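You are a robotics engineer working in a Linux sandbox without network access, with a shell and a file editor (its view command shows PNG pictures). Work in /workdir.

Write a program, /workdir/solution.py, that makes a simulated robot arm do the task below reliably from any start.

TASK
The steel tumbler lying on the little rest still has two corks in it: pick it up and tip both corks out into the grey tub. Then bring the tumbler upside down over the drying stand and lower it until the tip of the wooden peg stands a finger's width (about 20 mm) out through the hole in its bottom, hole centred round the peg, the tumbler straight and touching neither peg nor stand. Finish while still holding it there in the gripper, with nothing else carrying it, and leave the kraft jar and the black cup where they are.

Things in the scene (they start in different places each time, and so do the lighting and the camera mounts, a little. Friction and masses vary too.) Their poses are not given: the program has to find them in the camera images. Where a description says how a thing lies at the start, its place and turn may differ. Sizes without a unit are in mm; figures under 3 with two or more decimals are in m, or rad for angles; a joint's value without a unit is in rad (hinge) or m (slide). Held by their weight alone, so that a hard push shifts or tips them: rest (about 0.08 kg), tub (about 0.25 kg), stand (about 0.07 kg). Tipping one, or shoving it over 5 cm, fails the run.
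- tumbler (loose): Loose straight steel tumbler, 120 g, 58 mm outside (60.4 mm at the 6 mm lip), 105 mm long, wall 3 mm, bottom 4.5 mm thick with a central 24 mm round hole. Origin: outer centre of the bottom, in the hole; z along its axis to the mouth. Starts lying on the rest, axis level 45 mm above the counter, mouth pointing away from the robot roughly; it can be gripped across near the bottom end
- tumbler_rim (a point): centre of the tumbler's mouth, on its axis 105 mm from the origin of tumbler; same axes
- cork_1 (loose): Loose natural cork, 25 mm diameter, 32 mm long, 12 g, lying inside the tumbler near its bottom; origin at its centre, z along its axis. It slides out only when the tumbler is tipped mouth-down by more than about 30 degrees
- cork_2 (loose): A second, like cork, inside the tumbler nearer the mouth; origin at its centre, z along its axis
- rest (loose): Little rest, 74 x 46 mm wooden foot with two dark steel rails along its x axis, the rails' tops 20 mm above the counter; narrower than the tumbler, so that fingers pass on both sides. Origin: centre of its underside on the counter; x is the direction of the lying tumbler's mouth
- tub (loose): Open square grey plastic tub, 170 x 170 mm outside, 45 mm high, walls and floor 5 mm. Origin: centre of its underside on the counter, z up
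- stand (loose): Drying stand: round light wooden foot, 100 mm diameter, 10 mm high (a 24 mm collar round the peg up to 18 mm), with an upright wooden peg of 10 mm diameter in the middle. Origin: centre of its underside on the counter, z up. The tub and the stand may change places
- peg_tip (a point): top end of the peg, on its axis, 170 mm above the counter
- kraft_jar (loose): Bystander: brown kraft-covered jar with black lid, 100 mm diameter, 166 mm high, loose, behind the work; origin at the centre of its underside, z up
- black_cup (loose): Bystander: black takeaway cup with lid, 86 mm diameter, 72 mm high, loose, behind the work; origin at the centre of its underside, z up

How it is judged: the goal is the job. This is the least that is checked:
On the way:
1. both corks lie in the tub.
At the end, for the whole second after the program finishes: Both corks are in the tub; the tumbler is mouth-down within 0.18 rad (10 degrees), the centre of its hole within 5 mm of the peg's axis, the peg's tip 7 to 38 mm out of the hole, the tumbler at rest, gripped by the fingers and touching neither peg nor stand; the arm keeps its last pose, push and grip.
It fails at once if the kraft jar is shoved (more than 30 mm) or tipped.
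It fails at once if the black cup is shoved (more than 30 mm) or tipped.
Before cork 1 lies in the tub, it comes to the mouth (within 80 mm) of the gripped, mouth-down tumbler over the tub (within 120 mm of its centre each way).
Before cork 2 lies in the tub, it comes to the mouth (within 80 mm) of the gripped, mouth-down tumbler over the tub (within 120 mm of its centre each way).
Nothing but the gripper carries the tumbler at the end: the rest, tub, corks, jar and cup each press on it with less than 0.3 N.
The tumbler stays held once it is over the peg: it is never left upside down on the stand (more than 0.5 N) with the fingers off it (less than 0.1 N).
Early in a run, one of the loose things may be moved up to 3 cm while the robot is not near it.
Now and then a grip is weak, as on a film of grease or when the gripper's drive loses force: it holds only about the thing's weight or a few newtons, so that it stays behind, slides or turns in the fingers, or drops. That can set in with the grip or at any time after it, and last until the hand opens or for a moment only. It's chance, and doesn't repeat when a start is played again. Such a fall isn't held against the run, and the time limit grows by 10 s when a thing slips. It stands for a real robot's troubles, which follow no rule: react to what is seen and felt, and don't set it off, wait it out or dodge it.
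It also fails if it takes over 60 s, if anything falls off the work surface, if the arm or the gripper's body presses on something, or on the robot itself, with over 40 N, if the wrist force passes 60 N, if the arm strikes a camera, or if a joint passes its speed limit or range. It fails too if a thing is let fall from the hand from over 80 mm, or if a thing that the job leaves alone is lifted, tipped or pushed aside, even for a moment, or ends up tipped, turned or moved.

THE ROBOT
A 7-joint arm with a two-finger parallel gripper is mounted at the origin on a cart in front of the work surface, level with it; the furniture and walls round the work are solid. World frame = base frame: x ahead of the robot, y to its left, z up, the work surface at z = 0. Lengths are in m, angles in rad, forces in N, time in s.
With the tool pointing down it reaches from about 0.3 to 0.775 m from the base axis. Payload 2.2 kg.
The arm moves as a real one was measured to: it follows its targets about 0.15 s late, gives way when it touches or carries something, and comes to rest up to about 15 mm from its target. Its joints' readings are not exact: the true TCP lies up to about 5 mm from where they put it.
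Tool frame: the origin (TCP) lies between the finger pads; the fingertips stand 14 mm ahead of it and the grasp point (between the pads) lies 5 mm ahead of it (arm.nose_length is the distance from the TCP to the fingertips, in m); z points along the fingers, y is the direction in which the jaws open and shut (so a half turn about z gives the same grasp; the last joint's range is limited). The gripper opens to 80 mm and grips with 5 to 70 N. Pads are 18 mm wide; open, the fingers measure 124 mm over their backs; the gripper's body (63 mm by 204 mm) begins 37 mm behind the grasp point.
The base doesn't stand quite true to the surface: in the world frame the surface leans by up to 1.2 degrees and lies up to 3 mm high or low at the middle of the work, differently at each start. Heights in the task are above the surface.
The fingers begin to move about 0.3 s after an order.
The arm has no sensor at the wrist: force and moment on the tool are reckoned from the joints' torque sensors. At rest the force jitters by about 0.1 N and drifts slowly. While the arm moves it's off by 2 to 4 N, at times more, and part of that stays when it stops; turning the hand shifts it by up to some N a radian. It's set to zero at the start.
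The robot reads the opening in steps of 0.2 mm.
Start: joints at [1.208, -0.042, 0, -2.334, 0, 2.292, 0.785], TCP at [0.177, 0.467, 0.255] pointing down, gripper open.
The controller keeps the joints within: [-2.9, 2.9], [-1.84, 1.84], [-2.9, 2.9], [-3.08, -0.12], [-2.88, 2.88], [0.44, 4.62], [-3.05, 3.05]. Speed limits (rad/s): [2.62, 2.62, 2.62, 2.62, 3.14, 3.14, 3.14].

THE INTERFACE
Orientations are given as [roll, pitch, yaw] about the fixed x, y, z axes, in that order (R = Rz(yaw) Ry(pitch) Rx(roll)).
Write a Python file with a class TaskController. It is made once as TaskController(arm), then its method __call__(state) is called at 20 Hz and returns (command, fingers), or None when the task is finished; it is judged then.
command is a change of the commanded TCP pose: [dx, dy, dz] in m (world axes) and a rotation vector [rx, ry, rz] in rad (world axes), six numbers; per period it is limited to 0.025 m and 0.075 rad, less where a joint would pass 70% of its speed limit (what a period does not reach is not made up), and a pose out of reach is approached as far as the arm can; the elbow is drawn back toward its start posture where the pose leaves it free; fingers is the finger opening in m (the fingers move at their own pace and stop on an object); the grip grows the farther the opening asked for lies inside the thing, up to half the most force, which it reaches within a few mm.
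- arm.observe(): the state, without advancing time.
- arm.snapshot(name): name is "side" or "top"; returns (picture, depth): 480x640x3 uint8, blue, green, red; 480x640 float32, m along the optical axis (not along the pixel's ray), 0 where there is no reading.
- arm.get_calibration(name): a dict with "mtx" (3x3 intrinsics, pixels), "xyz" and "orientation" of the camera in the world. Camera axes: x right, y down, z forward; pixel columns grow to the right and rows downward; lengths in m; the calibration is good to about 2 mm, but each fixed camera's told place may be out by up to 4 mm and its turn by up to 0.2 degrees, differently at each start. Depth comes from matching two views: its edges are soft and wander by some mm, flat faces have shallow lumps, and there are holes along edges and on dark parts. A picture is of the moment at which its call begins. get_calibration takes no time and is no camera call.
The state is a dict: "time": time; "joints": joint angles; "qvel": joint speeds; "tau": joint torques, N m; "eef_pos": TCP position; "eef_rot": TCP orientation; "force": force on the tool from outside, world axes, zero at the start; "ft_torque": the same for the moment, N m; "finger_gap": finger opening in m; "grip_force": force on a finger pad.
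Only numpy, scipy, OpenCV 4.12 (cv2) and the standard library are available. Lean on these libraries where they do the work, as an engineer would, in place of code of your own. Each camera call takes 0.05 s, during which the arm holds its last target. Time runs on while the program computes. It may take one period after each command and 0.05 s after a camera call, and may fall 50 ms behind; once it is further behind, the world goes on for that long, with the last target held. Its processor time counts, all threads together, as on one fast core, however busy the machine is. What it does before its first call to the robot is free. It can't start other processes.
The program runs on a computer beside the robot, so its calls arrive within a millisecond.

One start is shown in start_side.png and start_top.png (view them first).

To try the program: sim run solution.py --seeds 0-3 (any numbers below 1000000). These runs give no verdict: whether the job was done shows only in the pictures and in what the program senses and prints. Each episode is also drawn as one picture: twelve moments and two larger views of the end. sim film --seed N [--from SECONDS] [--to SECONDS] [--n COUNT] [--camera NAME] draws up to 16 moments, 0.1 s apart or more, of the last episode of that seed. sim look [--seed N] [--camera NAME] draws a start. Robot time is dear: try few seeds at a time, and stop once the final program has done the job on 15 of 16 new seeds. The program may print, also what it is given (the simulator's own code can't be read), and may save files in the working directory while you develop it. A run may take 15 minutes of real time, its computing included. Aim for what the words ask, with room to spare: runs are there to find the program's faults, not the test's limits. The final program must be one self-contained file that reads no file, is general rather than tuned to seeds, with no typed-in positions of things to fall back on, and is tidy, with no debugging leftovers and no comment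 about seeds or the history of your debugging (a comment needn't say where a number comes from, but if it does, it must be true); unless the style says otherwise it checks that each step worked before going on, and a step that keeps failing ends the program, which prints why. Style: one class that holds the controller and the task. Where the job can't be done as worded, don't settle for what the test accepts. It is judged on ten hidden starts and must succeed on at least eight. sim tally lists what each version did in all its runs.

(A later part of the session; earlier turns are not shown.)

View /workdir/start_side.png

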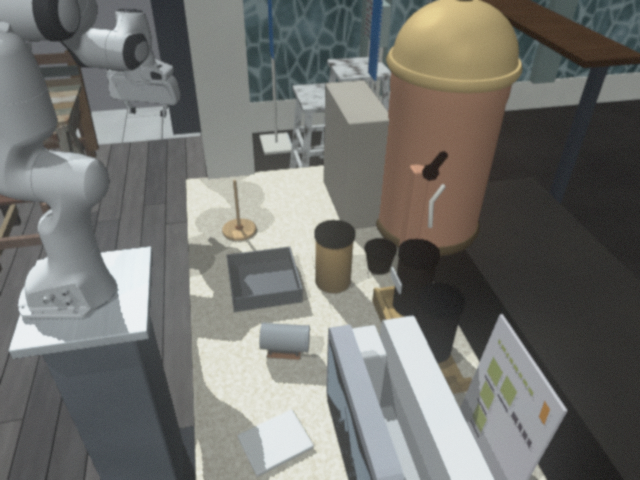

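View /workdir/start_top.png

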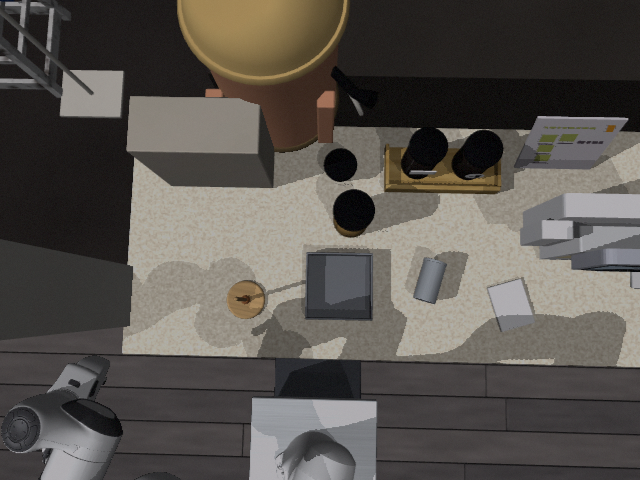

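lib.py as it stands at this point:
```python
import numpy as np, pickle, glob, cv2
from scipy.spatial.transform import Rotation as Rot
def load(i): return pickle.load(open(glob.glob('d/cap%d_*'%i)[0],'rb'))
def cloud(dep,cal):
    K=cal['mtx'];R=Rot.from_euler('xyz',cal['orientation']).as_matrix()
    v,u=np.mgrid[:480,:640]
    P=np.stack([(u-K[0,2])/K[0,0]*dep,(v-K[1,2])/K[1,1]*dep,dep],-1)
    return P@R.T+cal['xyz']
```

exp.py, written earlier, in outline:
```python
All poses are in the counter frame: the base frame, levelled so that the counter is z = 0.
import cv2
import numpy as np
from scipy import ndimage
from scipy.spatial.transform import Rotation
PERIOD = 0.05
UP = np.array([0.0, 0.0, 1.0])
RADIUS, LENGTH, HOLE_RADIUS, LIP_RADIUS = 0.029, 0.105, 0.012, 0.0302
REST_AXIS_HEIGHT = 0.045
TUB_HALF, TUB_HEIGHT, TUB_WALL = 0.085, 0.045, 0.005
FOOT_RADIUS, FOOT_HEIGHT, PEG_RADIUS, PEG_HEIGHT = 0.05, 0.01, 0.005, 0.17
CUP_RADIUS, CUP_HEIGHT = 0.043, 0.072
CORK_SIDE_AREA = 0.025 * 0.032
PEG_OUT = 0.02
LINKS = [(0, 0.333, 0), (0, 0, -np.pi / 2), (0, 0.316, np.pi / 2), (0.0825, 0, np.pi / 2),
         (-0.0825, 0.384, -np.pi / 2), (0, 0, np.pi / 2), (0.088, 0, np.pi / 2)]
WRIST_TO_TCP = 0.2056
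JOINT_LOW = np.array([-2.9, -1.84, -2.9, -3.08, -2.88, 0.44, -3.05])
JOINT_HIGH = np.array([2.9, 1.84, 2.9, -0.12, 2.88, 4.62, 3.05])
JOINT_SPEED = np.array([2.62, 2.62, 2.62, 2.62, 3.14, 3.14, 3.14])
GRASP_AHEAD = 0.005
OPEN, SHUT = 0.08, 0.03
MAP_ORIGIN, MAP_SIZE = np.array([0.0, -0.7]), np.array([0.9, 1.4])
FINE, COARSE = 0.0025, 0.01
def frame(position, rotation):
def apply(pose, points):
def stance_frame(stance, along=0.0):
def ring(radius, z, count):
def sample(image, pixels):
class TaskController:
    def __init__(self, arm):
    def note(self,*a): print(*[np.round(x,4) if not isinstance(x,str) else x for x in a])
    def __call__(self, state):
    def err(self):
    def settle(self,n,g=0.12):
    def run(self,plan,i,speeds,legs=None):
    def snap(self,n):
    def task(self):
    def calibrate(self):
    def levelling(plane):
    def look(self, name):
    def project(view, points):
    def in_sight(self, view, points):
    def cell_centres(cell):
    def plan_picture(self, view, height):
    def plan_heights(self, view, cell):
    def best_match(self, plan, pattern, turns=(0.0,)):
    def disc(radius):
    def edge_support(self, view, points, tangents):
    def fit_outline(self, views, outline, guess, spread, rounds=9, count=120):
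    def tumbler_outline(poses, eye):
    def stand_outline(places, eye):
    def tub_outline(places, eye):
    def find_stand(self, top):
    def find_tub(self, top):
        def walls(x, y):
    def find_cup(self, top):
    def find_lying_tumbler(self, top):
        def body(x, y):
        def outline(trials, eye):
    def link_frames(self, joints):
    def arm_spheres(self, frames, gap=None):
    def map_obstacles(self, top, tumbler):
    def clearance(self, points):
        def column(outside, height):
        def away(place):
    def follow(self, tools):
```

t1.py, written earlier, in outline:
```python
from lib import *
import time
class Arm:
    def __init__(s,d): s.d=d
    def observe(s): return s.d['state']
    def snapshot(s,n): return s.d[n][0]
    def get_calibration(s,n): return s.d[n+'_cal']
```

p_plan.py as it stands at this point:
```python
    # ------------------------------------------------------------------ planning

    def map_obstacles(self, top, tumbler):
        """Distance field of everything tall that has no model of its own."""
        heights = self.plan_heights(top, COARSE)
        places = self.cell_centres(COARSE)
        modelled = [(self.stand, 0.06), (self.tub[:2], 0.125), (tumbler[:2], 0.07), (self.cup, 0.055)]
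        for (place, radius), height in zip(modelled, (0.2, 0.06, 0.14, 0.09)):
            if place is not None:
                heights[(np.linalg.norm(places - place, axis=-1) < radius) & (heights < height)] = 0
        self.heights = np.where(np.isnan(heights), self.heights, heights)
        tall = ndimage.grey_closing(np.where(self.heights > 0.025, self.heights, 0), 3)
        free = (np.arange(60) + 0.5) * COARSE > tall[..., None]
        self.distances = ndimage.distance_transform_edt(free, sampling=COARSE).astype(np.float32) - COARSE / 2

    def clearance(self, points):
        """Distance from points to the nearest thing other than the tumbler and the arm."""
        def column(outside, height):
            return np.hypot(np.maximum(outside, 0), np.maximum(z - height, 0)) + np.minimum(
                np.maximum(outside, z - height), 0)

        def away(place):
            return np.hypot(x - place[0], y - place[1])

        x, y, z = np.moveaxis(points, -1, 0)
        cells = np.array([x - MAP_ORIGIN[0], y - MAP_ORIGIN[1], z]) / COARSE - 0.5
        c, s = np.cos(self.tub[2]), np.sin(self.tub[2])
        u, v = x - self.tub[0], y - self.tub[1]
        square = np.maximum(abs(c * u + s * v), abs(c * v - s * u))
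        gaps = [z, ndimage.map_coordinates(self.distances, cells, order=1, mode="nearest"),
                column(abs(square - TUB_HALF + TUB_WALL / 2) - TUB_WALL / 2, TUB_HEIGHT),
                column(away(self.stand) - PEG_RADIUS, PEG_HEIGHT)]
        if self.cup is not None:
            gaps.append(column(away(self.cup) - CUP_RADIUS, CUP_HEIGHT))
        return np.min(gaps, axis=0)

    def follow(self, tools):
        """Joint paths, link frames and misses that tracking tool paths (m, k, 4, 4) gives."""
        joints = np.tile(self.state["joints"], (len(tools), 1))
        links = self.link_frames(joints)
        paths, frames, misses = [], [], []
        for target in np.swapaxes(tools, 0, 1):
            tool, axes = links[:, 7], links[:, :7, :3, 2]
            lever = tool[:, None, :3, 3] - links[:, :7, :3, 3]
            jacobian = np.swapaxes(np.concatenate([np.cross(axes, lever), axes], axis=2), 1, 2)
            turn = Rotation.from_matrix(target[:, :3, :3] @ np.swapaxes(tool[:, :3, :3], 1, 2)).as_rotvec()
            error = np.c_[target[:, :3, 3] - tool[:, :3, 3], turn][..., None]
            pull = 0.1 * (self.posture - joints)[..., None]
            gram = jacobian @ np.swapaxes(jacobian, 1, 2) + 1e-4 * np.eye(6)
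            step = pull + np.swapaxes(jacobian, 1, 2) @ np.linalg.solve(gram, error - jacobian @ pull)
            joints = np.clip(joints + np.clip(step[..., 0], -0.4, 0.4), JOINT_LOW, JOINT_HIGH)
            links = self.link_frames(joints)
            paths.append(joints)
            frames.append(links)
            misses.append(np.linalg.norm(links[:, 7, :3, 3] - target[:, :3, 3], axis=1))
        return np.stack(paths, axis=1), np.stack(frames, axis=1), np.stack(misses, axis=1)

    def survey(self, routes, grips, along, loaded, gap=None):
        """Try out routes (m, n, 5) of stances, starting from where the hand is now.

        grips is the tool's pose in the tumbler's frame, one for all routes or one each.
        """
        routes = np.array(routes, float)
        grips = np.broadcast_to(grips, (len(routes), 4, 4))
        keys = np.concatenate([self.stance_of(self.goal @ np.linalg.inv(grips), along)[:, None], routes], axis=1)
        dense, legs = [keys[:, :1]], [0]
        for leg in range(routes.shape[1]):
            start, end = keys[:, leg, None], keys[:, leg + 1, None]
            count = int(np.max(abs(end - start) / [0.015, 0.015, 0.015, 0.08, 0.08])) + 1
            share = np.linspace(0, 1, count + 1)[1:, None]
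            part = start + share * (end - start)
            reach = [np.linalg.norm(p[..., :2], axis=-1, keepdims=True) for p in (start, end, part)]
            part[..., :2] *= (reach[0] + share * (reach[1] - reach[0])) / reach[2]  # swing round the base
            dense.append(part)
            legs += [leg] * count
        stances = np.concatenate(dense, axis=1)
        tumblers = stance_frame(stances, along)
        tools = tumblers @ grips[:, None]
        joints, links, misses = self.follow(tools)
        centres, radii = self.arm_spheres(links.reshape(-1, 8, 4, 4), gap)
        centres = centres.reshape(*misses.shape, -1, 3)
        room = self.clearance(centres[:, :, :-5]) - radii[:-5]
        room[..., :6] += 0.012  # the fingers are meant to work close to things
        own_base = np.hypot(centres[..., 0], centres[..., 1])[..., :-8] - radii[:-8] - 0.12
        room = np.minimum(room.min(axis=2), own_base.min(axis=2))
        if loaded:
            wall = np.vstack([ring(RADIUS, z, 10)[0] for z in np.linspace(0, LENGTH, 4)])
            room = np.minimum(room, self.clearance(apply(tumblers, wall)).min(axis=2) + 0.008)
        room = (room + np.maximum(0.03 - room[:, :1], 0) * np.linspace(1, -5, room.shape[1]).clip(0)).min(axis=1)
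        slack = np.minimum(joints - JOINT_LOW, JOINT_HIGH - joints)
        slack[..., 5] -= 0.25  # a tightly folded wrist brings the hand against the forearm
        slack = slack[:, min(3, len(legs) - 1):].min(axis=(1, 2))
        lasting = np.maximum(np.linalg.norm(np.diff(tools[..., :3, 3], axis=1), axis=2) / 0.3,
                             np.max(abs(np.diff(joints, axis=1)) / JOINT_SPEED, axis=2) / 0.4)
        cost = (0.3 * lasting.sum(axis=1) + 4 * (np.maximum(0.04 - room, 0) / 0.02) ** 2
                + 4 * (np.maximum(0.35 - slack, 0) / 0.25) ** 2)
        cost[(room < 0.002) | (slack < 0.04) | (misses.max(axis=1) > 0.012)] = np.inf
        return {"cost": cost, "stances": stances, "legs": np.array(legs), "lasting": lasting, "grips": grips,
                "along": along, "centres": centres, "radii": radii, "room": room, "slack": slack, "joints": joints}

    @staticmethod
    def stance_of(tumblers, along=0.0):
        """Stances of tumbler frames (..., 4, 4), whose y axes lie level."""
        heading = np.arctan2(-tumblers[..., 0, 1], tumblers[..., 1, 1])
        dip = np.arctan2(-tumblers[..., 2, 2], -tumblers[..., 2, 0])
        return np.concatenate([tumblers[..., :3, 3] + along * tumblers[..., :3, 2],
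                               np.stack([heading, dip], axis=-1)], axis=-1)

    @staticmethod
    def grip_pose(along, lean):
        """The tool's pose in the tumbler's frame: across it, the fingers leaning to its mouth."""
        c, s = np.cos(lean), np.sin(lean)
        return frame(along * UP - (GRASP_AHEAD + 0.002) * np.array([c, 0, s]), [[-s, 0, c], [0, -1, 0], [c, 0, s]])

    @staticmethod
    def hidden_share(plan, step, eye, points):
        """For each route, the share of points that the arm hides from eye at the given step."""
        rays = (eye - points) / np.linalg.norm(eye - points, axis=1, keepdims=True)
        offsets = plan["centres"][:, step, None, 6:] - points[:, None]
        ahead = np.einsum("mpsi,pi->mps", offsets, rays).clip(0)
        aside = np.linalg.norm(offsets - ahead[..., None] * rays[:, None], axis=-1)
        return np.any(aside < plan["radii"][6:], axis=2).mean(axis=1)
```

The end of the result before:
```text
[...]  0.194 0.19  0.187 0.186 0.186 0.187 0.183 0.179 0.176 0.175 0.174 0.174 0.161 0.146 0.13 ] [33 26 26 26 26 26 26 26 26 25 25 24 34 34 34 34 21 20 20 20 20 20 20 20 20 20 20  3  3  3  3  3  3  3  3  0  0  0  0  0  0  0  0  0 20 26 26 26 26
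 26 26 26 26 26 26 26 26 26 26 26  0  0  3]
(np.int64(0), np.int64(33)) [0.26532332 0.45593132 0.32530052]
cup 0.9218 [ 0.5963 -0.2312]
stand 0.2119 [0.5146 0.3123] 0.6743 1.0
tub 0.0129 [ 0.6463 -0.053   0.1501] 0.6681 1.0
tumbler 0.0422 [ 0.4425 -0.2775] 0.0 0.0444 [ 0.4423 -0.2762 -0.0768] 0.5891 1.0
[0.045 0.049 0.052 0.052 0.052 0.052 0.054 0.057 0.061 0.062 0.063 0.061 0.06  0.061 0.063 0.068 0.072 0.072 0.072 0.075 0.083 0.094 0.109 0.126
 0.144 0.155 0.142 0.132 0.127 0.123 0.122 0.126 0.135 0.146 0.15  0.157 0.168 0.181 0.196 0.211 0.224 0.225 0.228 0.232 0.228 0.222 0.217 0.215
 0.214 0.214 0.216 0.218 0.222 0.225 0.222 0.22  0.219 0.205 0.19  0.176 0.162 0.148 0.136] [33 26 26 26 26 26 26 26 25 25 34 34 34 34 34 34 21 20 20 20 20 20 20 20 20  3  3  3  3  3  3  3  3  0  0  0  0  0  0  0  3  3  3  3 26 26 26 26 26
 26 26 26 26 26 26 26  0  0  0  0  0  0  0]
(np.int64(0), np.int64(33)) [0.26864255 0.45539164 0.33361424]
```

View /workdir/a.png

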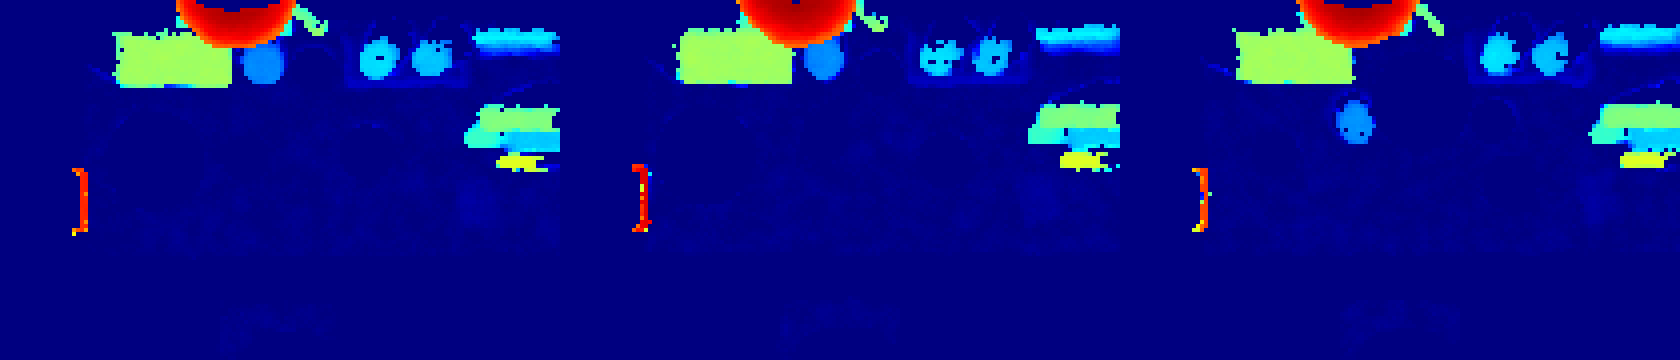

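```bash
cd /workdir; sed -i 's/\[\.\.\., :-8\] - radii\[:-8\] - 0.12/[..., :-11] - radii[:-11] - 0.12/; s/pull = 0.1 \*/pull = 0.03 */' p_plan.py; cat p_head.py p_init1.py p_exp.py p_see.py p_kin.py p_plan.py > exp.py; sim run exp.py --seeds 0-1
```

```text
seed 0: ran (34.35 s, 0.65 s of it while the program computed)
  peaks (forces smoothed over 0.04 s; joint_speed as a share of its limit): {'wrist_N': 2.55, 'joint_speed': 0.47}
  printed:
    cup 0.8553 [ 0.7062 -0.1037]
    stand 0.1547 [0.457  0.1946] 0.6512 1.0
    tub 0.0119 [ 0.4938  0.0127 -0.0189] 0.564 1.0
    tumbler 0.0392 [ 0.5425 -0.3325] 2.7925 0.0466 [ 0.5425 -0.3323  2.7737] 0.6845 1.0
    plan 0 1.3094 0.0358 0.69 [ 0.1142  0.3431 -0.7478 -2.2989  0.5128  2.5859  0.1266] 3.8558 [ 0.4425 -0.3323  0.14   -0.3679  0.    ]
    q [-0.2349  0.2745 -0.4075 -2.3185  0.2466  2.6226  0.3245]
    err 5.2667 [  1.9078  -0.3909   3.65    -2.2467 -19.8809  10.7895] [0. 0. 0. 0. 0. 0.]
    err 5.9667 [-1.0915  0.5766 -0.1168 -5.1553  0.5948  1.9124] [  0.3734  -0.766    4.0521 -11.9816 -13.7198  15.9863]
    tumbler 0.0382 [ 0.5625 -0.3425] 2.618 0.0429 [ 0.5495 -0.3355  2.769 ] 0.4603 1.0
    plan 0 0.1626 0.0508 0.8848 [-0.2839  0.6509 -0.2645 -1.9511  0.3873  2.646   0.3291] 1.0632 [ 0.5495 -0.3355  0.055  -0.3679  0.    ]
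    q [-0.4606  0.6103 -0.0912 -1.9853  0.1776  2.6787  0.4329]
    err 8.2417 [  3.8762  -1.6094  -4.3679   3.2606   1.5708 -31.9296] [  0.3734  -0.766    4.0521 -11.9816 -13.7198  15.9863]
    err 8.6917 [  2.5293  -1.4253  -3.4624   2.2906   1.5838 -16.0853] [  4.2044  -2.4855  -0.3817  -9.0802 -12.2569 -12.5787]
    plan 0 0.01 0.049 1.1244 [-0.4655  0.6518 -0.0849 -1.9556  0.1762  2.6899  0.4677] 0.2 [ 0.5495 -0.3355  0.045  -0.3679  0.    ]
    q [-0.5046  0.6466 -0.0476 -1.961   0.1238  2.692   0.4998]
    err 9.8417 [ 0.4574 -0.02   -0.455   1.142  -1.4757 -3.3279] [  4.2044  -2.4855  -0.3817  -9.0802 -12.2569 -12.5787]
    err 10.0417 [ 0.4518 -0.0145 -0.4234  1.0112 -1.6158 -3.1639] [  4.4186  -2.4866  -0.596   -8.5545 -13.0024 -14.1481]
    plan 0 4.8887 0.018 1.0982 [-0.4719  0.5233 -0.0852 -1.9818  0.133   2.5895  0.4998] 0.6 [ 0.5495 -0.3355  0.105  -0.3679  0.    ]
    q [-0.542   0.5538 -0.0141 -1.9576  0.0712  2.6334  0.539 ]
    err 12.9417 [-9.0501  5.5738  6.7497 16.6814 26.0105 -1.2642] [  4.4186  -2.4866  -0.596   -8.5545 -13.0024 -14.1481]
    err 13.0417 [-9.045   5.5772  6.754  16.6631 25.9988 -1.2716] [  2.2473  -1.1485   1.0245  -4.5541  -6.7618 -14.4528]
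    plan 33 0.9103 0.0431 0.6156 [ 0.1859  0.4465 -0.4616 -2.0875  1.0189  1.586   1.2661] 4.0394 [ 0.4938  0.0127  0.1    -1.32    1.15  ]
    q [-0.4011  0.417   0.1723 -2.1051  0.8501  1.7973  1.3566]
    err 18.325 [-7.1319  1.732   6.1072 13.0274 26.3398 14.0868] [  2.2473  -1.1485   1.0245  -4.5541  -6.7618 -14.4528]
    err 18.425 [-7.1129  1.5983  5.8148 11.4886 26.1876 14.7466] [  0.5379  -0.7565   2.4369  -1.7046  -0.4665 -10.9518]
    [ inf  inf  inf  inf  inf  inf  inf  inf  inf  inf  inf  inf  inf  inf  inf  inf  inf  inf  inf  inf  inf  inf  inf  inf  inf  inf  inf  inf  2.1
      2.5  3.   3.3  4.4  4.7  4.4  4.7  2.9  3.2  1.4  1.7 12.2 12.5  inf  inf  inf  inf  inf  inf  inf  inf  inf  inf  inf  inf  inf  inf  inf  inf
      inf  inf  inf  inf  inf  5.   inf  1.8  inf  1.9  inf  1.9  inf  2.   inf  7.2]
    plan 0 0.268 0.0474 0.6012 [ 0.003   0.3626 -0.036  -2.0435  1.1195  1.2912  1.4263] 1.2298 [ 0.457   0.1946  0.21   -1.08    1.5708]
    q [-0.3882  0.361   0.3967 -2.0794  1.0201  1.4461  1.4904]
    err 20.8 [ 1.9064  0.2732  4.1441 48.0384  8.375  13.7639] [  0.5379  -0.7565   2.4369  -1.7046  -0.4665 -10.9518]
    err 22.0 [-0.5124 -0.1182 -0.1179 -3.5721 -2.0622 -1.4307] [ 2.2966 -0.0386  7.1526 54.7543 -2.4094  4.1587]
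    plan 0 0.75 0.032 0.7412 [-0.2088  0.6     0.2112 -2.004   1.0157  1.4727  1.3105] 1.5714 [ 0.457   0.1946  0.1    -1.08    1.5708]
    q [-0.4055  0.6424  0.4147 -2.0091  0.9581  1.5108  1.3545]
    err 24.65 [  0.4572  -0.1203  -7.3644 -44.9046 -20.1501  -0.1423] [ 2.2966 -0.0386  7.1526 54.7543 -2.4094  4.1587]
    err 25.85 [-1.1394 -0.0125  0.4923 -5.5367  7.878  -3.489 ] [-0.1893  0.1469 -0.0228 -2.4191 -8.0434 -3.0849]
    plan 0 1.0114 0.0302 0.8833 [-0.3096  0.7487  0.3256 -1.9581  0.9367  1.5778  1.2842] 0.7857 [ 0.457   0.1946  0.045  -1.08    1.5708]
    q [-0.4239  0.7665  0.4449 -1.9846  0.8815  1.6429  1.3356]
    err 27.7 [  2.7806   0.4511  -0.0621  13.6824 -15.3217   7.0388] [-0.1893  0.1469 -0.0228 -2.4191 -8.0434 -3.0849]
    err 28.9 [-0.2895 -0.0334  0.1527 -1.375   1.5468 -0.2011] [  2.8743   0.338    0.2333  18.8499 -22.7278   2.8876]
    err 29.3 [ 0.4359  0.1292 -0.2526 -2.9199  4.6399 -0.491 ] [  2.8743   0.338    0.2333  18.8499 -22.7278   2.8876]
    err 30.0 [ 0.1083  0.116  -0.0707 -5.3198  6.0105 -1.1351] [  3.1942   0.5207   0.0832  10.7857 -13.8105   0.8501]
    err 30.3 [ 0.0408  0.4302 -0.0169 -5.5912  7.9602 -1.912 ] [  3.1942   0.5207   0.0832  10.7857 -13.8105   0.8501]
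    err 31.0 [-0.1795  0.1439  0.1905 -5.5454  8.7618 -1.0103] [ 3.1303  0.6534  0.3209  1.1774  0.2503 -1.7394]
    err 31.3 [-1.9588 -0.0039  0.324  -5.9013  8.7192 -1.8816] [ 3.1303  0.6534  0.3209  1.1774  0.2503 -1.7394]
    err 32.0 [-1.1507 -0.1389  0.3071 -3.8298  0.6063 -1.8437] [ 0.2061  0.6112  0.8195 -7.7919  9.8059 -5.0735]
    err 32.3 [-0.7533 -0.5424  0.7389 -2.6022 -1.0435 -0.0341] [ 0.2061  0.6112  0.8195 -7.7919  9.8059 -5.0735]
    err 33.0 [-0.2809 -0.2279  0.3546 -3.3722 -1.6833 -0.6762] [ -0.7411   0.2644   1.681  -13.0046   7.3407  -4.9149]
seed 1: ran (35.9 s, 0.65 s of it while the program computed)
  peaks (forces smoothed over 0.04 s; joint_speed as a share of its limit): {'wrist_N': 2.7, 'joint_speed': 0.41}
  printed:
    cup 0.9143 [ 0.7238 -0.0862]
    stand 0.1496 [0.5025 0.085 ] 0.5577 1.0
    tub 0.0142 [0.4977 0.312  1.4977] 0.6135 1.0
    tumbler 0.0395 [ 0.5225 -0.2175] 0.0 0.0471 [ 0.5166 -0.2179 -0.0182] 0.5472 1.0
    plan 0 1.0104 0.0507 0.4913 [ 0.4649  0.081  -0.941  -2.5887  0.2365  2.7056  0.1218] 3.4313 [ 0.4166 -0.2179  0.14   -0.0182  0.    ]
    q [-0.0135  0.0519 -0.4736 -2.5929  0.1155  2.6934  0.2218]
    err 4.8417 [  3.0603  -1.1681   1.528    0.0594 -19.6676   8.5728] [0. 0. 0. 0. 0. 0.]
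    err 5.5417 [ 0.2164  0.0205  0.5027 -0.3712 -3.0859  0.6594] [  2.9886  -1.3232   1.9832  -0.8981 -21.3698   8.7112]
    tumbler 0.0394 [ 0.5275 -0.2225] 0.0 0.0462 [ 0.5166 -0.218  -0.0192] 0.5501 1.0
    plan 0 0.156 0.0589 0.6187 [-0.1141  0.4777 -0.2585 -2.2556  0.4124  2.7737  0.0824] 1.0299 [ 0.5166 -0.218   0.055  -0.0182  0.    ]
    q [-0.3045  0.4498 -0.0905 -2.2769  0.2126  2.7995  0.1961]
    err 7.7667 [  1.4896  -0.0044  -2.4652  -1.9124   4.7    -23.4894] [  2.9886  -1.3232   1.9832  -0.8981 -21.3698   8.7112]
    err 8.2167 [  1.0873  -0.6153  -2.2711  -5.6803   5.8157 -13.0514] [  4.4239  -1.6564  -0.5545  -6.2112 -14.9147 -12.8309]
    plan 0 0.01 0.049 0.8191 [-0.3065  0.4856 -0.0849 -2.2609  0.2204  2.8185  0.217 ] 0.2 [ 0.5166 -0.218   0.045  -0.0182  0.    ]
    q [-0.3526  0.4793 -0.046  -2.2659  0.1719  2.8217  0.2472]
    err 9.3667 [ 0.4564  0.2992 -0.6032 -0.8315  1.2097 -2.2777] [  4.4239  -1.6564  -0.5545  -6.2112 -14.9147 -12.8309]
    err 9.5667 [ 0.4357  0.3021 -0.5761 -0.8608  0.923  -2.1388] [  4.6383  -1.5105  -0.8348  -6.6278 -14.4181 -13.8912]
    plan 0 4.0883 0.0199 0.7938 [-0.3202  0.337  -0.0839 -2.2862  0.14    2.6986  0.2813] 0.6 [ 0.5166 -0.218   0.105  -0.0182  0.    ]
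    q [-0.3984  0.368  -0.008  -2.268   0.0962  2.7465  0.3101]
    err 12.4667 [-8.9423  3.3896  6.4907 10.7649 27.7476 -0.4759] [  4.6383  -1.5105  -0.8348  -6.6278 -14.4181 -13.8912]
    err 12.5667 [-8.935   3.4034  6.4925 10.8242 27.7025 -0.4806] [  2.4938  -0.6939   0.7233  -4.0318  -7.7677 -14.0057]
    plan 39 5.2396 0.0197 0.4075 [ 0.3231  0.5244  0.0066 -1.9159  1.0911  1.8466  1.519 ] 5.3185 [ 0.4977  0.312   0.1    -1.06    1.15  ]
    q [-0.1973  0.6214  0.6028 -1.9394  0.8054  2.0943  1.6533]
    err 19.125 [-5.2971  0.0359  6.9056 17.5949 14.303  14.9017] [  2.4938  -0.6939   0.7233  -4.0318  -7.7677 -14.0057]
    err 19.225 [-5.2325  0.1897  6.9798 17.1256 12.4663 15.7722] [  1.2332  -0.6555   2.3917   0.0931  -4.6713 -10.2696]
    [inf inf inf inf inf inf inf inf inf inf inf inf inf inf inf inf inf inf inf inf inf inf inf inf 3.1 3.6 1.5 1.8 2.2 2.4 4.5 4.7 4.5 4.6 1.9 2.  1.5
     1.7 7.3 8.1 inf inf inf inf inf inf inf inf inf inf inf inf inf inf inf 4.2 inf 1.8 inf 1.8 inf 1.9 inf 1.9 inf 2.  inf 2.1 inf 5.6 inf inf inf inf]
    plan 0 0.4039 0.0473 0.4267 [-0.0257 -0.093  -0.052  -2.6533  2.1573  2.0484  1.2709] 1.9608 [ 0.5025  0.085   0.21   -2.38    1.5708]
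    q [-0.374  -0.0769  0.289  -2.6414  2.1392  2.0111  1.3082]
    err 22.35 [ -2.2437  -0.6862   1.7027 -16.1444 -15.2718 -11.7471] [  1.2332  -0.6555   2.3917   0.0931  -4.6713 -10.2696]
    err 23.55 [ 0.341   0.0746 -0.2904  1.4584  0.7397  0.7589] [ -2.2337  -1.2037   5.2231 -16.1727 -20.9011 -21.9654]
    plan 0 0.75 0.032 0.4343 [-0.0511  0.2413 -0.0615 -2.6056  2.2223  1.8551  1.0384] 1.5714 [ 0.5025  0.085   0.1    -2.38    1.5708]
    q [-0.1562  0.2069  0.0515 -2.6268  2.2245  1.9195  1.0283]
    err 26.2 [  6.3116   0.6993  -0.9744  26.5082 -19.4084  12.0451] [ -2.2337  -1.2037   5.2231 -16.1727 -20.9011 -21.9654]
    err 27.4 [-1.1917  0.2285  0.5093 -3.1679  1.9521  6.2061] [  2.4693   0.5052   3.7293   9.1692 -39.6099  12.4329]
    plan 0 0.9428 0.0306 0.5198 [-0.1639  0.4229  0.032  -2.5439  2.2209  1.7994  0.9263] 0.7857 [ 0.5025  0.085   0.045  -2.38    1.5708]
    q [-0.3421  0.4337  0.199  -2.535   2.1893  1.8581  0.8933]
    err 29.25 [-0.6705 -0.0215 -0.5647 -2.6194  2.8393 -2.1439] [  2.4693   0.5052   3.7293   9.1692 -39.6099  12.4329]
    err 30.45 [ 0.4039 -0.2402  0.0124 -4.5834  2.7816  0.7995] [  1.431    0.1041   0.1344 -17.366  -16.3008  11.4218]
    err 30.85 [ 1.2215  0.0701 -0.3656 -0.2419  1.7526  0.9776] [  1.431    0.1041   0.1344 -17.366  -16.3008  11.4218]
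    err 31.55 [ 0.2825  0.0458 -0.1774 -0.1465 -0.6982  0.0639] [  2.6747   0.1491  -0.7452 -16.7434 -15.9637  11.9101]
    err 31.85 [ 0.2909  0.0702  0.128  -0.5212 -0.1158 -2.8225] [  2.6747   0.1491  -0.7452 -16.7434 -15.9637  11.9101]
    err 32.55 [ 0.0644  0.0051  0.0341  0.0255  0.0804 -0.8876] [  2.8549   0.0549  -0.6318 -16.7407 -16.1132   8.5729]
    err 32.85 [-1.8343  0.0661  0.3006  0.4772  0.0752  0.0255] [  2.8549   0.0549  -0.6318 -16.7407 -16.1132   8.5729]
    err 33.55 [-1.693   0.0813  0.3213  0.2583  0.1947  0.5721] [ -0.1267   0.2312   0.0377 -16.4313 -15.7205  10.0302]
    err 33.85 [-1.1695 -0.2067  0.4447  1.0707  0.4941  0.2665] [ -0.1267   0.2312   0.0377 -16.4313 -15.7205  10.0302]
    err 34.55 [-0.2166 -0.0434  0.2463 -0.9259 -0.2705  0.0644] [ -1.3332   0.2485   0.5214 -16.4286 -15.2388  10.0534]
seed 0 drawn, picture: /workdir/pics/film_22_0.png
seed 1 drawn, picture: /workdir/pics/film_22_1.png
2 run
```

View /workdir/pics/film_22_0.png

```bash
cd /workdir; cat > v4.py <<'E'
from lib import *
from exp import *
rows=[]
for f in sorted(glob.glob('d/run_*')):
    log,snaps,cams,base,stand,tub=pickle.load(open(f,'rb'))
    for ci,cam in enumerate(('top','side')):
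        row=[]
        for n,s in snaps.items():
            p=apply(base,s[0]['eef_pos'][None])[0]
            q=TaskController.project(cams[cam],p)[0]
            row.append(cv2.resize(cv2.getRectSubPix(s[1+ci][0],(120,120),tuple(np.rint(q))),(270,270),interpolation=cv2.INTER_CUBIC))
        rows.append(np.hstack(row))
cv2.imwrite('a.png',np.vstack(rows))
for s,g,t,tr in log[185:250:2]: print(round(s['time'],2),s['finger_gap'],round(s['grip_force'],1),s['force'].round(2),s['ft_torque'].round(3))
E
python3 v4.py
```

View /workdir/a.png

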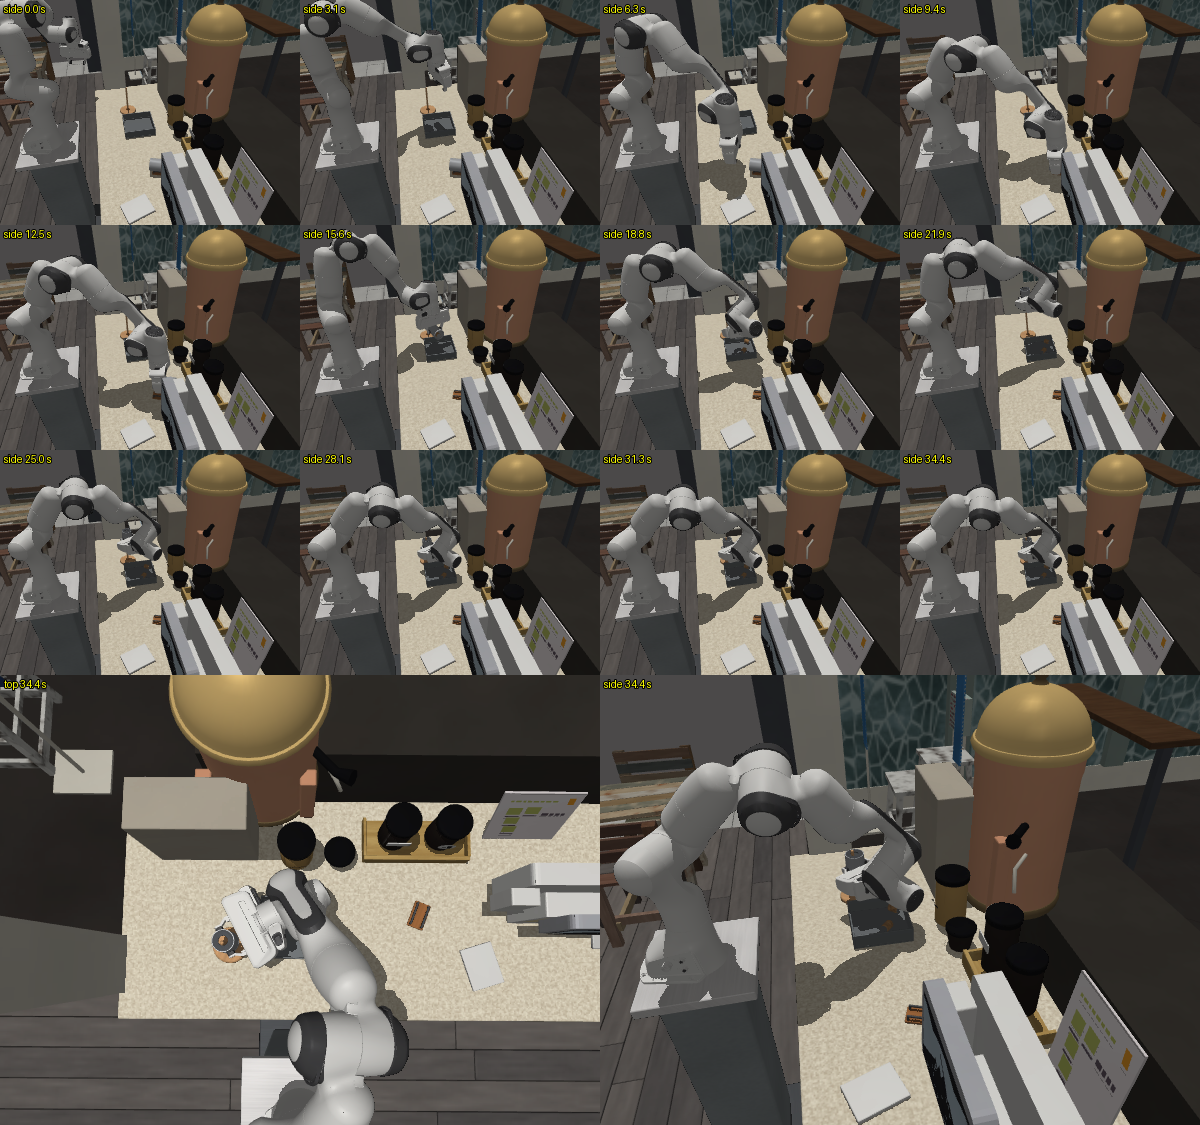

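```text
9.97 0.0779 0.3 [-3.54 -0.49  0.81] [-0.112  0.183 -0.083]
10.07 0.069208 0.3 [-3.32 -0.27  0.68] [-0.114  0.158 -0.083]
10.17 0.060352 34.8 [-3.21 -0.37  1.37] [-0.106  0.167 -0.082]
10.27 0.060352 34.8 [-3.   -0.4   0.63] [-0.087  0.202 -0.094]
10.37 0.060352 34.8 [-3.27 -0.35  0.96] [-0.05   0.201 -0.082]
10.47 0.060352 34.8 [-3.25 -0.27  1.34] [-0.054  0.222 -0.079]
10.57 0.060352 34.8 [-3.3  -0.16  1.42] [-0.037  0.228 -0.073]
10.67 0.060352 34.8 [-3.29 -0.09  1.66] [-0.041  0.232 -0.081]
10.77 0.060352 34.8 [-3.17 -0.36  1.55] [-0.038  0.243 -0.069]
10.87 0.060352 34.8 [-3.27 -0.15  1.46] [-0.05   0.235 -0.062]
11.07 0.060352 34.8 [-3.05 -0.09  1.6 ] [-0.034  0.245 -0.061]
11.17 0.060352 34.8 [-2.87 -0.35  1.55] [-0.047  0.247 -0.061]
11.27 0.060352 34.8 [-3.02 -0.25  0.64] [-0.04   0.22  -0.081]
11.37 0.060352 34.8 [-2.45 -0.16 -0.43] [-0.028  0.201 -0.072]
11.47 0.060352 34.8 [-2.45 -0.07 -1.4 ] [ 0.033  0.225 -0.076]
11.57 0.060352 34.8 [-2.65  0.78 -3.35] [ 0.094  0.326 -0.005]
11.67 0.060352 34.8 [-3.71 -0.51 -3.49] [ 0.077  0.399 -0.128]
11.77 0.060352 34.8 [-3.15  1.28 -3.61] [0.123 0.427 0.03 ]
11.87 0.060352 34.8 [-3.08 -0.27 -2.9 ] [ 0.086  0.378 -0.103]
11.97 0.060352 34.8 [-2.37  0.13 -1.8 ] [ 0.073  0.307 -0.044]
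12.07 0.060352 34.8 [-2.7  -0.57 -0.95] [ 0.045  0.266 -0.099]
12.17 0.060352 34.8 [-2.5   0.48 -2.55] [ 0.099  0.408 -0.019]
12.27 0.060352 34.8 [-3.06  0.76 -1.92] [ 0.077  0.34  -0.017]
12.37 0.060352 34.8 [-3.2   0.33 -2.01] [ 0.059  0.318 -0.071]
12.47 0.060352 34.8 [-3.12  0.28 -1.14] [ 0.044  0.266 -0.053]
12.57 0.060352 34.8 [-3.14  0.33 -1.01] [ 0.04   0.23  -0.049]
12.93 0.060352 34.8 [-3.25  0.43 -1.58] [ 0.054  0.29  -0.04 ]
13.03 0.060352 34.8 [-3.26  0.4  -1.35] [ 0.044  0.266 -0.06 ]
13.12 0.060352 34.8 [-3.02  0.42 -1.53] [ 0.058  0.291 -0.065]
13.22 0.060352 34.8 [-3.54  0.63 -2.03] [ 0.069  0.307 -0.031]
13.32 0.060352 34.8 [-2.47  1.15 -3.14] [0.091 0.368 0.022]
13.43 0.060352 34.8 [-2.59  0.98 -3.61] [ 0.093  0.392 -0.001]
13.53 0.060352 34.8 [-2.2   0.45 -4.08] [ 0.107  0.428 -0.029]
```

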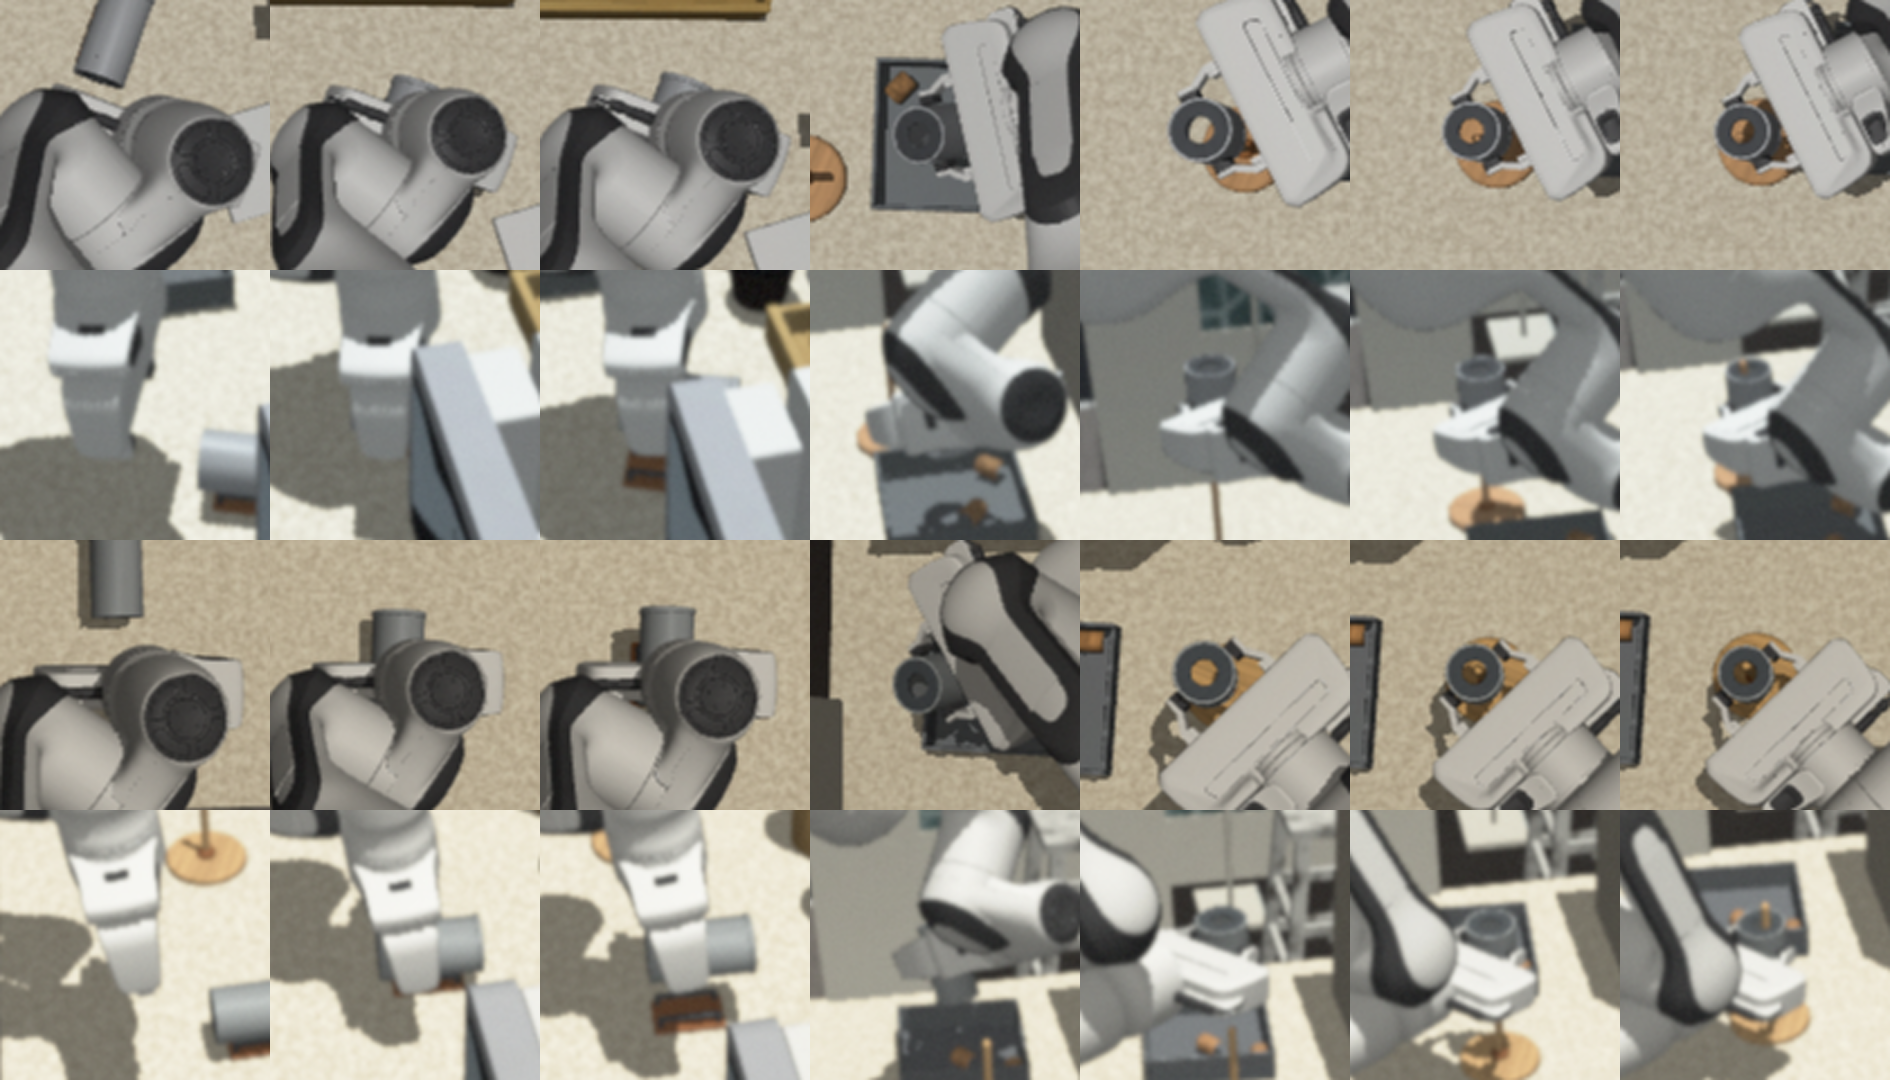

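```bash
cd /workdir; cat > t3.py <<'E'
from t1 import Arm,load,pickle,glob
from exp import *
np.set_printoptions(suppress=True,linewidth=160,precision=3)
c=TaskController(Arm(load(0)))
A=[];b=[];E=[];V=[];logs=[]
for f in sorted(glob.glob('d/run_*')):
    log,snaps,cams,base,stand,tub=pickle.load(open(f,'rb')); c.base=base
    q=np.array([l[0]['joints'] for l in log]); L=c.link_frames(q)
    ax=L[:,:7,:3,2];J=np.swapaxes(np.concatenate([np.cross(ax,L[:,7,None,:3,3]-L[:,:7,:3,3]),ax],2),1,2)
    n=np.linalg.svd(J)[2][:,-1]; n*=np.sign(n[:,2:3])
    dq=q[4:]-q[:-4]; A.append((n*(c.posture-q))[2:-2]); b.append((n[2:-2]*dq).sum(1)/4)
    for k in range(0,len(q)-4,20): print(k,q[k],b[-1][k].round(4),n[k])
    S=np.array([l[1][:3,3]+l[3][:3] for l in log]);M=np.array([l[2][:3,3] for l in log]);logs.append((S,M))
A=np.vstack(A);b=np.concatenate(b);w=np.linalg.lstsq(A,b)[0];print(w*100,b.std(),(b-A@w).std())
from scipy.signal import lfilter
for d in (1,2,3):
  for a in (1,.7,.5,.4,.3):
    e=[]
    for S,M in logs:
        F=lfilter([a],[1,a-1],S-S[0],axis=0)+S[0]; e.append(F[:-d]-M[d:])
    e=np.vstack(e);print(d,a,(e.std(0)*1000),abs(e).max(0)*1000)
E
python3 t3.py
```

```text
0 [ 1.208 -0.038  0.    -2.334 -0.     2.292  0.785] 0.0 [-0.707 -0.     0.705 -0.     0.036  0.    -0.027]
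20 [ 1.085 -0.113 -0.11  -2.354 -0.     2.327  0.789] 0.0028 [-0.704  0.009  0.697 -0.     0.11   0.    -0.081]
40 [ 0.734 -0.097 -0.333 -2.341 -0.01   2.339  0.679] 0.0083 [-0.705  0.024  0.698 -0.     0.1    0.001 -0.073]
60 [ 0.319 -0.06  -0.488 -2.305  0.003  2.339  0.442] 0.0124 [-0.707  0.022  0.702  0.     0.067 -0.    -0.048]
80 [-0.108  0.03  -0.558 -2.278  0.078  2.372  0.388] 0.0134 [-0.705 -0.013  0.707 -0.001 -0.036  0.002  0.026]
100 [-0.301  0.272 -0.343 -2.31   0.247  2.624  0.325] 0.009 [-0.648 -0.066  0.627 -0.016 -0.348  0.043  0.244]
120 [-0.414  0.259 -0.229 -2.31   0.208  2.641  0.325] 0.0068 [-0.655 -0.042  0.634 -0.013 -0.333  0.034  0.234]
140 [-0.443  0.58  -0.11  -1.996  0.189  2.657  0.426] 0.0047 [-0.519 -0.036  0.506 -0.02  -0.569  0.05   0.382]
160 [-0.482  0.615 -0.07  -1.977  0.15   2.679  0.469] 0.0031 [-0.501 -0.024  0.483 -0.017 -0.595  0.041  0.4  ]
180 [-0.507  0.648 -0.045 -1.959  0.121  2.693  0.502] 0.0021 [-0.484 -0.016  0.463 -0.014 -0.615  0.033  0.414]
200 [-0.525  0.648 -0.029 -1.958  0.099  2.693  0.518] 0.0015 [-0.484 -0.011  0.463 -0.011 -0.615  0.027  0.415]
220 [-0.537  0.648 -0.018 -1.958  0.083  2.693  0.529] 0.001 [-0.484 -0.007  0.462 -0.01  -0.616  0.023  0.415]
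240 [-0.543  0.553 -0.014 -1.96   0.07   2.633  0.54 ] 0.0006 [-0.532 -0.005  0.531 -0.007 -0.548  0.018  0.365]
260 [-0.53   0.484  0.007 -2.048  0.066  2.686  0.624] 0.0066 [-0.548  0.     0.534 -0.007 -0.531  0.016  0.363]
280 [ 0.131  0.259 -0.208 -2.399 -0.25   2.764  1.93 ] 0.0035 [-0.642 -0.03   0.599  0.018 -0.386 -0.04   0.276]
300 [ 0.123  0.208 -0.012 -2.44   0.347  2.602  1.941] 0.0033 [-0.684 -0.005  0.659 -0.016 -0.251  0.046  0.178]
320 [-0.329  0.457  0.102 -2.121  0.85   1.849  1.346] 0.0056 [-0.65   0.023  0.682 -0.029 -0.232  0.192  0.143]
340 [-0.401  0.417  0.172 -2.105  0.85   1.797  1.357] 0.0031 [-0.652  0.04   0.692 -0.027 -0.211  0.178  0.131]
360 [-0.448  0.383  0.216 -2.107  0.844  1.761  1.389] 0.0016 [-0.656  0.049  0.698 -0.025 -0.193  0.166  0.123]
380 [-0.431  0.337  0.359 -2.09   0.999  1.447  1.49 ] -0.0005 [-0.657  0.077  0.71  -0.021 -0.144  0.171  0.091]
400 [-0.392  0.37   0.397 -2.069  1.024  1.426  1.49 ] -0.0003 [-0.648  0.093  0.707 -0.022 -0.159  0.19   0.096]
420 [-0.404  0.392  0.407 -2.052  1.028  1.403  1.479] 0.0003 [-0.643  0.101  0.706 -0.024 -0.167  0.2    0.1  ]
440 [-0.406  0.495  0.408 -2.049  1.013  1.435  1.417] 0.0021 [-0.628  0.123  0.688 -0.029 -0.207  0.24   0.124]
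460 [-0.406  0.64   0.414 -2.011  0.959  1.51   1.354] 0.0009 [-0.604  0.15   0.658 -0.037 -0.27   0.281  0.162]
480 [-0.412  0.644  0.432 -2.006  0.93   1.553  1.354] 0.0009 [-0.601  0.158  0.655 -0.038 -0.28   0.278  0.17 ]
500 [-0.424  0.644  0.445 -2.014  0.922  1.57   1.354] 0.0022 [-0.6    0.163  0.652 -0.038 -0.283  0.278  0.173]
520 [-0.424  0.767  0.445 -1.985  0.881  1.643  1.336] 0.0003 [-0.58   0.182  0.618 -0.044 -0.339  0.3    0.203]
540 [-0.433  0.781  0.458 -1.968  0.867  1.644  1.328] 0.0015 [-0.575  0.19   0.615 -0.044 -0.347  0.3    0.209]
560 [-0.445  0.791  0.472 -1.96   0.858  1.644  1.327] 0.0006 [-0.57   0.197  0.612 -0.045 -0.353  0.3    0.213]
580 [-0.449  0.795  0.481 -1.96   0.856  1.651  1.327] 0.0001 [-0.568  0.201  0.61  -0.045 -0.356  0.301  0.214]
600 [-0.452  0.797  0.484 -1.96   0.854  1.652  1.327] 0.0004 [-0.567  0.203  0.609 -0.045 -0.357  0.301  0.215]
620 [-0.461  0.797  0.487 -1.964  0.851  1.653  1.336] 0.0003 [-0.568  0.205  0.607 -0.045 -0.357  0.301  0.217]
0 [ 1.208 -0.038  0.    -2.334  0.     2.292  0.785] 0.0 [-0.707 -0.     0.705  0.     0.036 -0.    -0.027]
20 [ 1.08  -0.132 -0.116 -2.381 -0.002  2.314  0.785] 0.0028 [-0.702  0.011  0.695 -0.     0.126  0.    -0.093]
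40 [ 0.708 -0.166 -0.35  -2.415 -0.046  2.318  0.62 ] 0.0091 [-0.695  0.041  0.687 -0.001  0.165  0.005 -0.123]
60 [ 0.25  -0.214 -0.515 -2.448 -0.094  2.318  0.402] 0.0137 [-0.681  0.081  0.672 -0.004  0.224  0.015 -0.167]
80 [ 0.004  0.041 -0.492 -2.595  0.105  2.685  0.23 ] 0.012 [-0.709 -0.016  0.699 -0.001 -0.073  0.004  0.053]
100 [-0.149  0.052 -0.341 -2.588  0.13   2.707  0.2  ] 0.0115 [-0.709 -0.014  0.696 -0.002 -0.089  0.005  0.064]
120 [-0.228  0.227 -0.188 -2.403  0.193  2.711  0.196] 0.0045 [-0.663 -0.031  0.629 -0.012 -0.327  0.028  0.234]
140 [-0.314  0.451 -0.081 -2.274  0.213  2.8    0.196] 0.0021 [-0.534 -0.024  0.471 -0.023 -0.569  0.048  0.407]
160 [-0.336  0.458 -0.061 -2.27   0.184  2.803  0.24 ] 0.0034 [-0.529 -0.019  0.463 -0.02  -0.576  0.042  0.413]
180 [-0.368  0.482 -0.033 -2.264  0.152  2.823  0.263] 0.0023 [-0.508 -0.012  0.436 -0.017 -0.602  0.035  0.434]
200 [-0.387  0.482 -0.017 -2.264  0.127  2.823  0.282] 0.0023 [-0.507 -0.007  0.434 -0.015 -0.603  0.029  0.435]
220 [-0.396  0.437 -0.008 -2.258  0.104  2.808  0.303] 0.0011 [-0.535 -0.004  0.474 -0.011 -0.567  0.023  0.408]
240 [-0.401  0.364 -0.007 -2.271  0.091  2.738  0.314] 0.0005 [-0.596 -0.003  0.553 -0.008 -0.475  0.018  0.337]
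260 [-0.413  0.091  0.043 -2.313  0.093  2.597  0.391] 0.0006 [-0.701  0.002  0.698 -0.002 -0.118  0.006  0.084]
280 [-0.045  0.07   0.215 -2.32  -0.229  2.54   1.624] -0.0066 [-0.703  0.012  0.703  0.004 -0.086 -0.011  0.06 ]
300 [ 0.43   0.265  0.274 -2.019 -0.318  2.235  2.667] -0.0058 [-0.659  0.051  0.695  0.013 -0.231 -0.051  0.154]
320 [ 0.181  0.493  0.403 -2.052  0.321  2.479  2.155] -0.0037 [-0.574  0.11   0.585 -0.027 -0.464  0.085  0.306]
340 [-0.197  0.67   0.605 -1.942  0.778  2.141  1.653] -0.0023 [-0.535  0.218  0.602 -0.046 -0.431  0.247  0.235]
360 [-0.197  0.621  0.6   -1.939  0.809  2.09   1.653] -0.0015 [-0.549  0.208  0.625 -0.043 -0.397  0.244  0.213]
380 [-0.186  0.5    0.582 -1.934  0.855  1.985  1.688] -0.0072 [-0.583  0.175  0.671 -0.035 -0.319  0.219  0.167]
400 [-0.388  0.177  0.447 -2.316  1.53   1.915  1.504] -0.0092 [-0.686  0.057  0.712 -0.001 -0.075  0.118  0.004]
420 [-0.352 -0.081  0.27  -2.644  2.149  2.016  1.307] -0.0088 [-0.707 -0.017  0.705 -0.006  0.017 -0.046  0.027]
440 [-0.242 -0.094  0.165 -2.653  2.164  2.033  1.279] -0.0063 [-0.706 -0.013  0.705 -0.007  0.019 -0.051  0.032]
460 [-0.166 -0.091  0.088 -2.667  2.17   2.038  1.257] -0.0039 [-0.706 -0.008  0.705 -0.007  0.018 -0.049  0.031]
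480 [-0.148  0.101  0.054 -2.656  2.215  1.966  1.095] -0.0003 [-0.708  0.006  0.702  0.007 -0.022  0.053 -0.036]
500 [-0.174  0.209  0.068 -2.625  2.224  1.919  1.026] 0.0036 [-0.708  0.014  0.692  0.015 -0.049  0.108 -0.073]
520 [-0.237  0.249  0.121 -2.599  2.216  1.885  1.014] 0.0049 [-0.707  0.026  0.687  0.017 -0.063  0.129 -0.085]
540 [-0.29   0.326  0.162 -2.579  2.203  1.875  0.957] 0.0058 [-0.704  0.043  0.674  0.022 -0.084  0.17  -0.108]
560 [-0.385  0.439  0.237 -2.533  2.18   1.858  0.885] 0.0054 [-0.696  0.079  0.651  0.029 -0.119  0.228 -0.138]
580 [-0.446  0.448  0.295 -2.533  2.174  1.881  0.87 ] 0.0039 [-0.693  0.099  0.647  0.03  -0.119  0.237 -0.142]
600 [-0.482  0.453  0.331 -2.525  2.168  1.904  0.867] 0.0024 [-0.69   0.112  0.645  0.031 -0.119  0.242 -0.144]
620 [-0.506  0.459  0.358 -2.523  2.167  1.914  0.858] 0.0015 [-0.688  0.123  0.643  0.032 -0.12   0.247 -0.148]
640 [-0.525  0.463  0.376 -2.523  2.165  1.92   0.853] 0.001 [-0.687  0.129  0.641  0.032 -0.121  0.251 -0.149]
[ 0.015  2.844  3.28   1.092  3.313  2.683 -0.115] 0.004732077278387501 0.0014289875195514163
1 1 [ 8.293 14.208  9.951] [36.689 42.681 47.984]
1 0.7 [ 7.38  12.042  8.936] [32.827 37.194 42.158]
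1 0.5 [6.259 9.211 7.635] [27.798 30.395 34.816]
1 0.4 [5.426 6.85  6.591] [23.696 25.142 29.062]
1 0.3 [4.535 3.702 5.166] [17.685 18.748 20.97 ]
2 1 [6.26  9.185 7.625] [27.863 29.654 34.612]
2 0.7 [5.502 7.091 6.656] [24.001 24.392 28.786]
2 0.5 [4.713 4.525 5.477] [18.971 18.311 21.649]
2 0.4 [4.325 2.985 4.624] [15.035 14.302 17.143]
2 0.3 [4.455 4.339 3.8  ] [13.337 13.093 12.951]
3 1 [4.7   4.45  5.423] [18.888 16.973 20.95 ]
3 0.7 [4.322 2.947 4.6  ] [14.99  12.526 16.336]
3 0.5 [4.23  3.051 3.777] [11.052 10.578 12.062]
3 0.4 [4.537 4.901 3.447] [12.922 15.124 11.949]
3 0.3 [5.617 8.759 3.807] [19.387 27.15  18.006]
```

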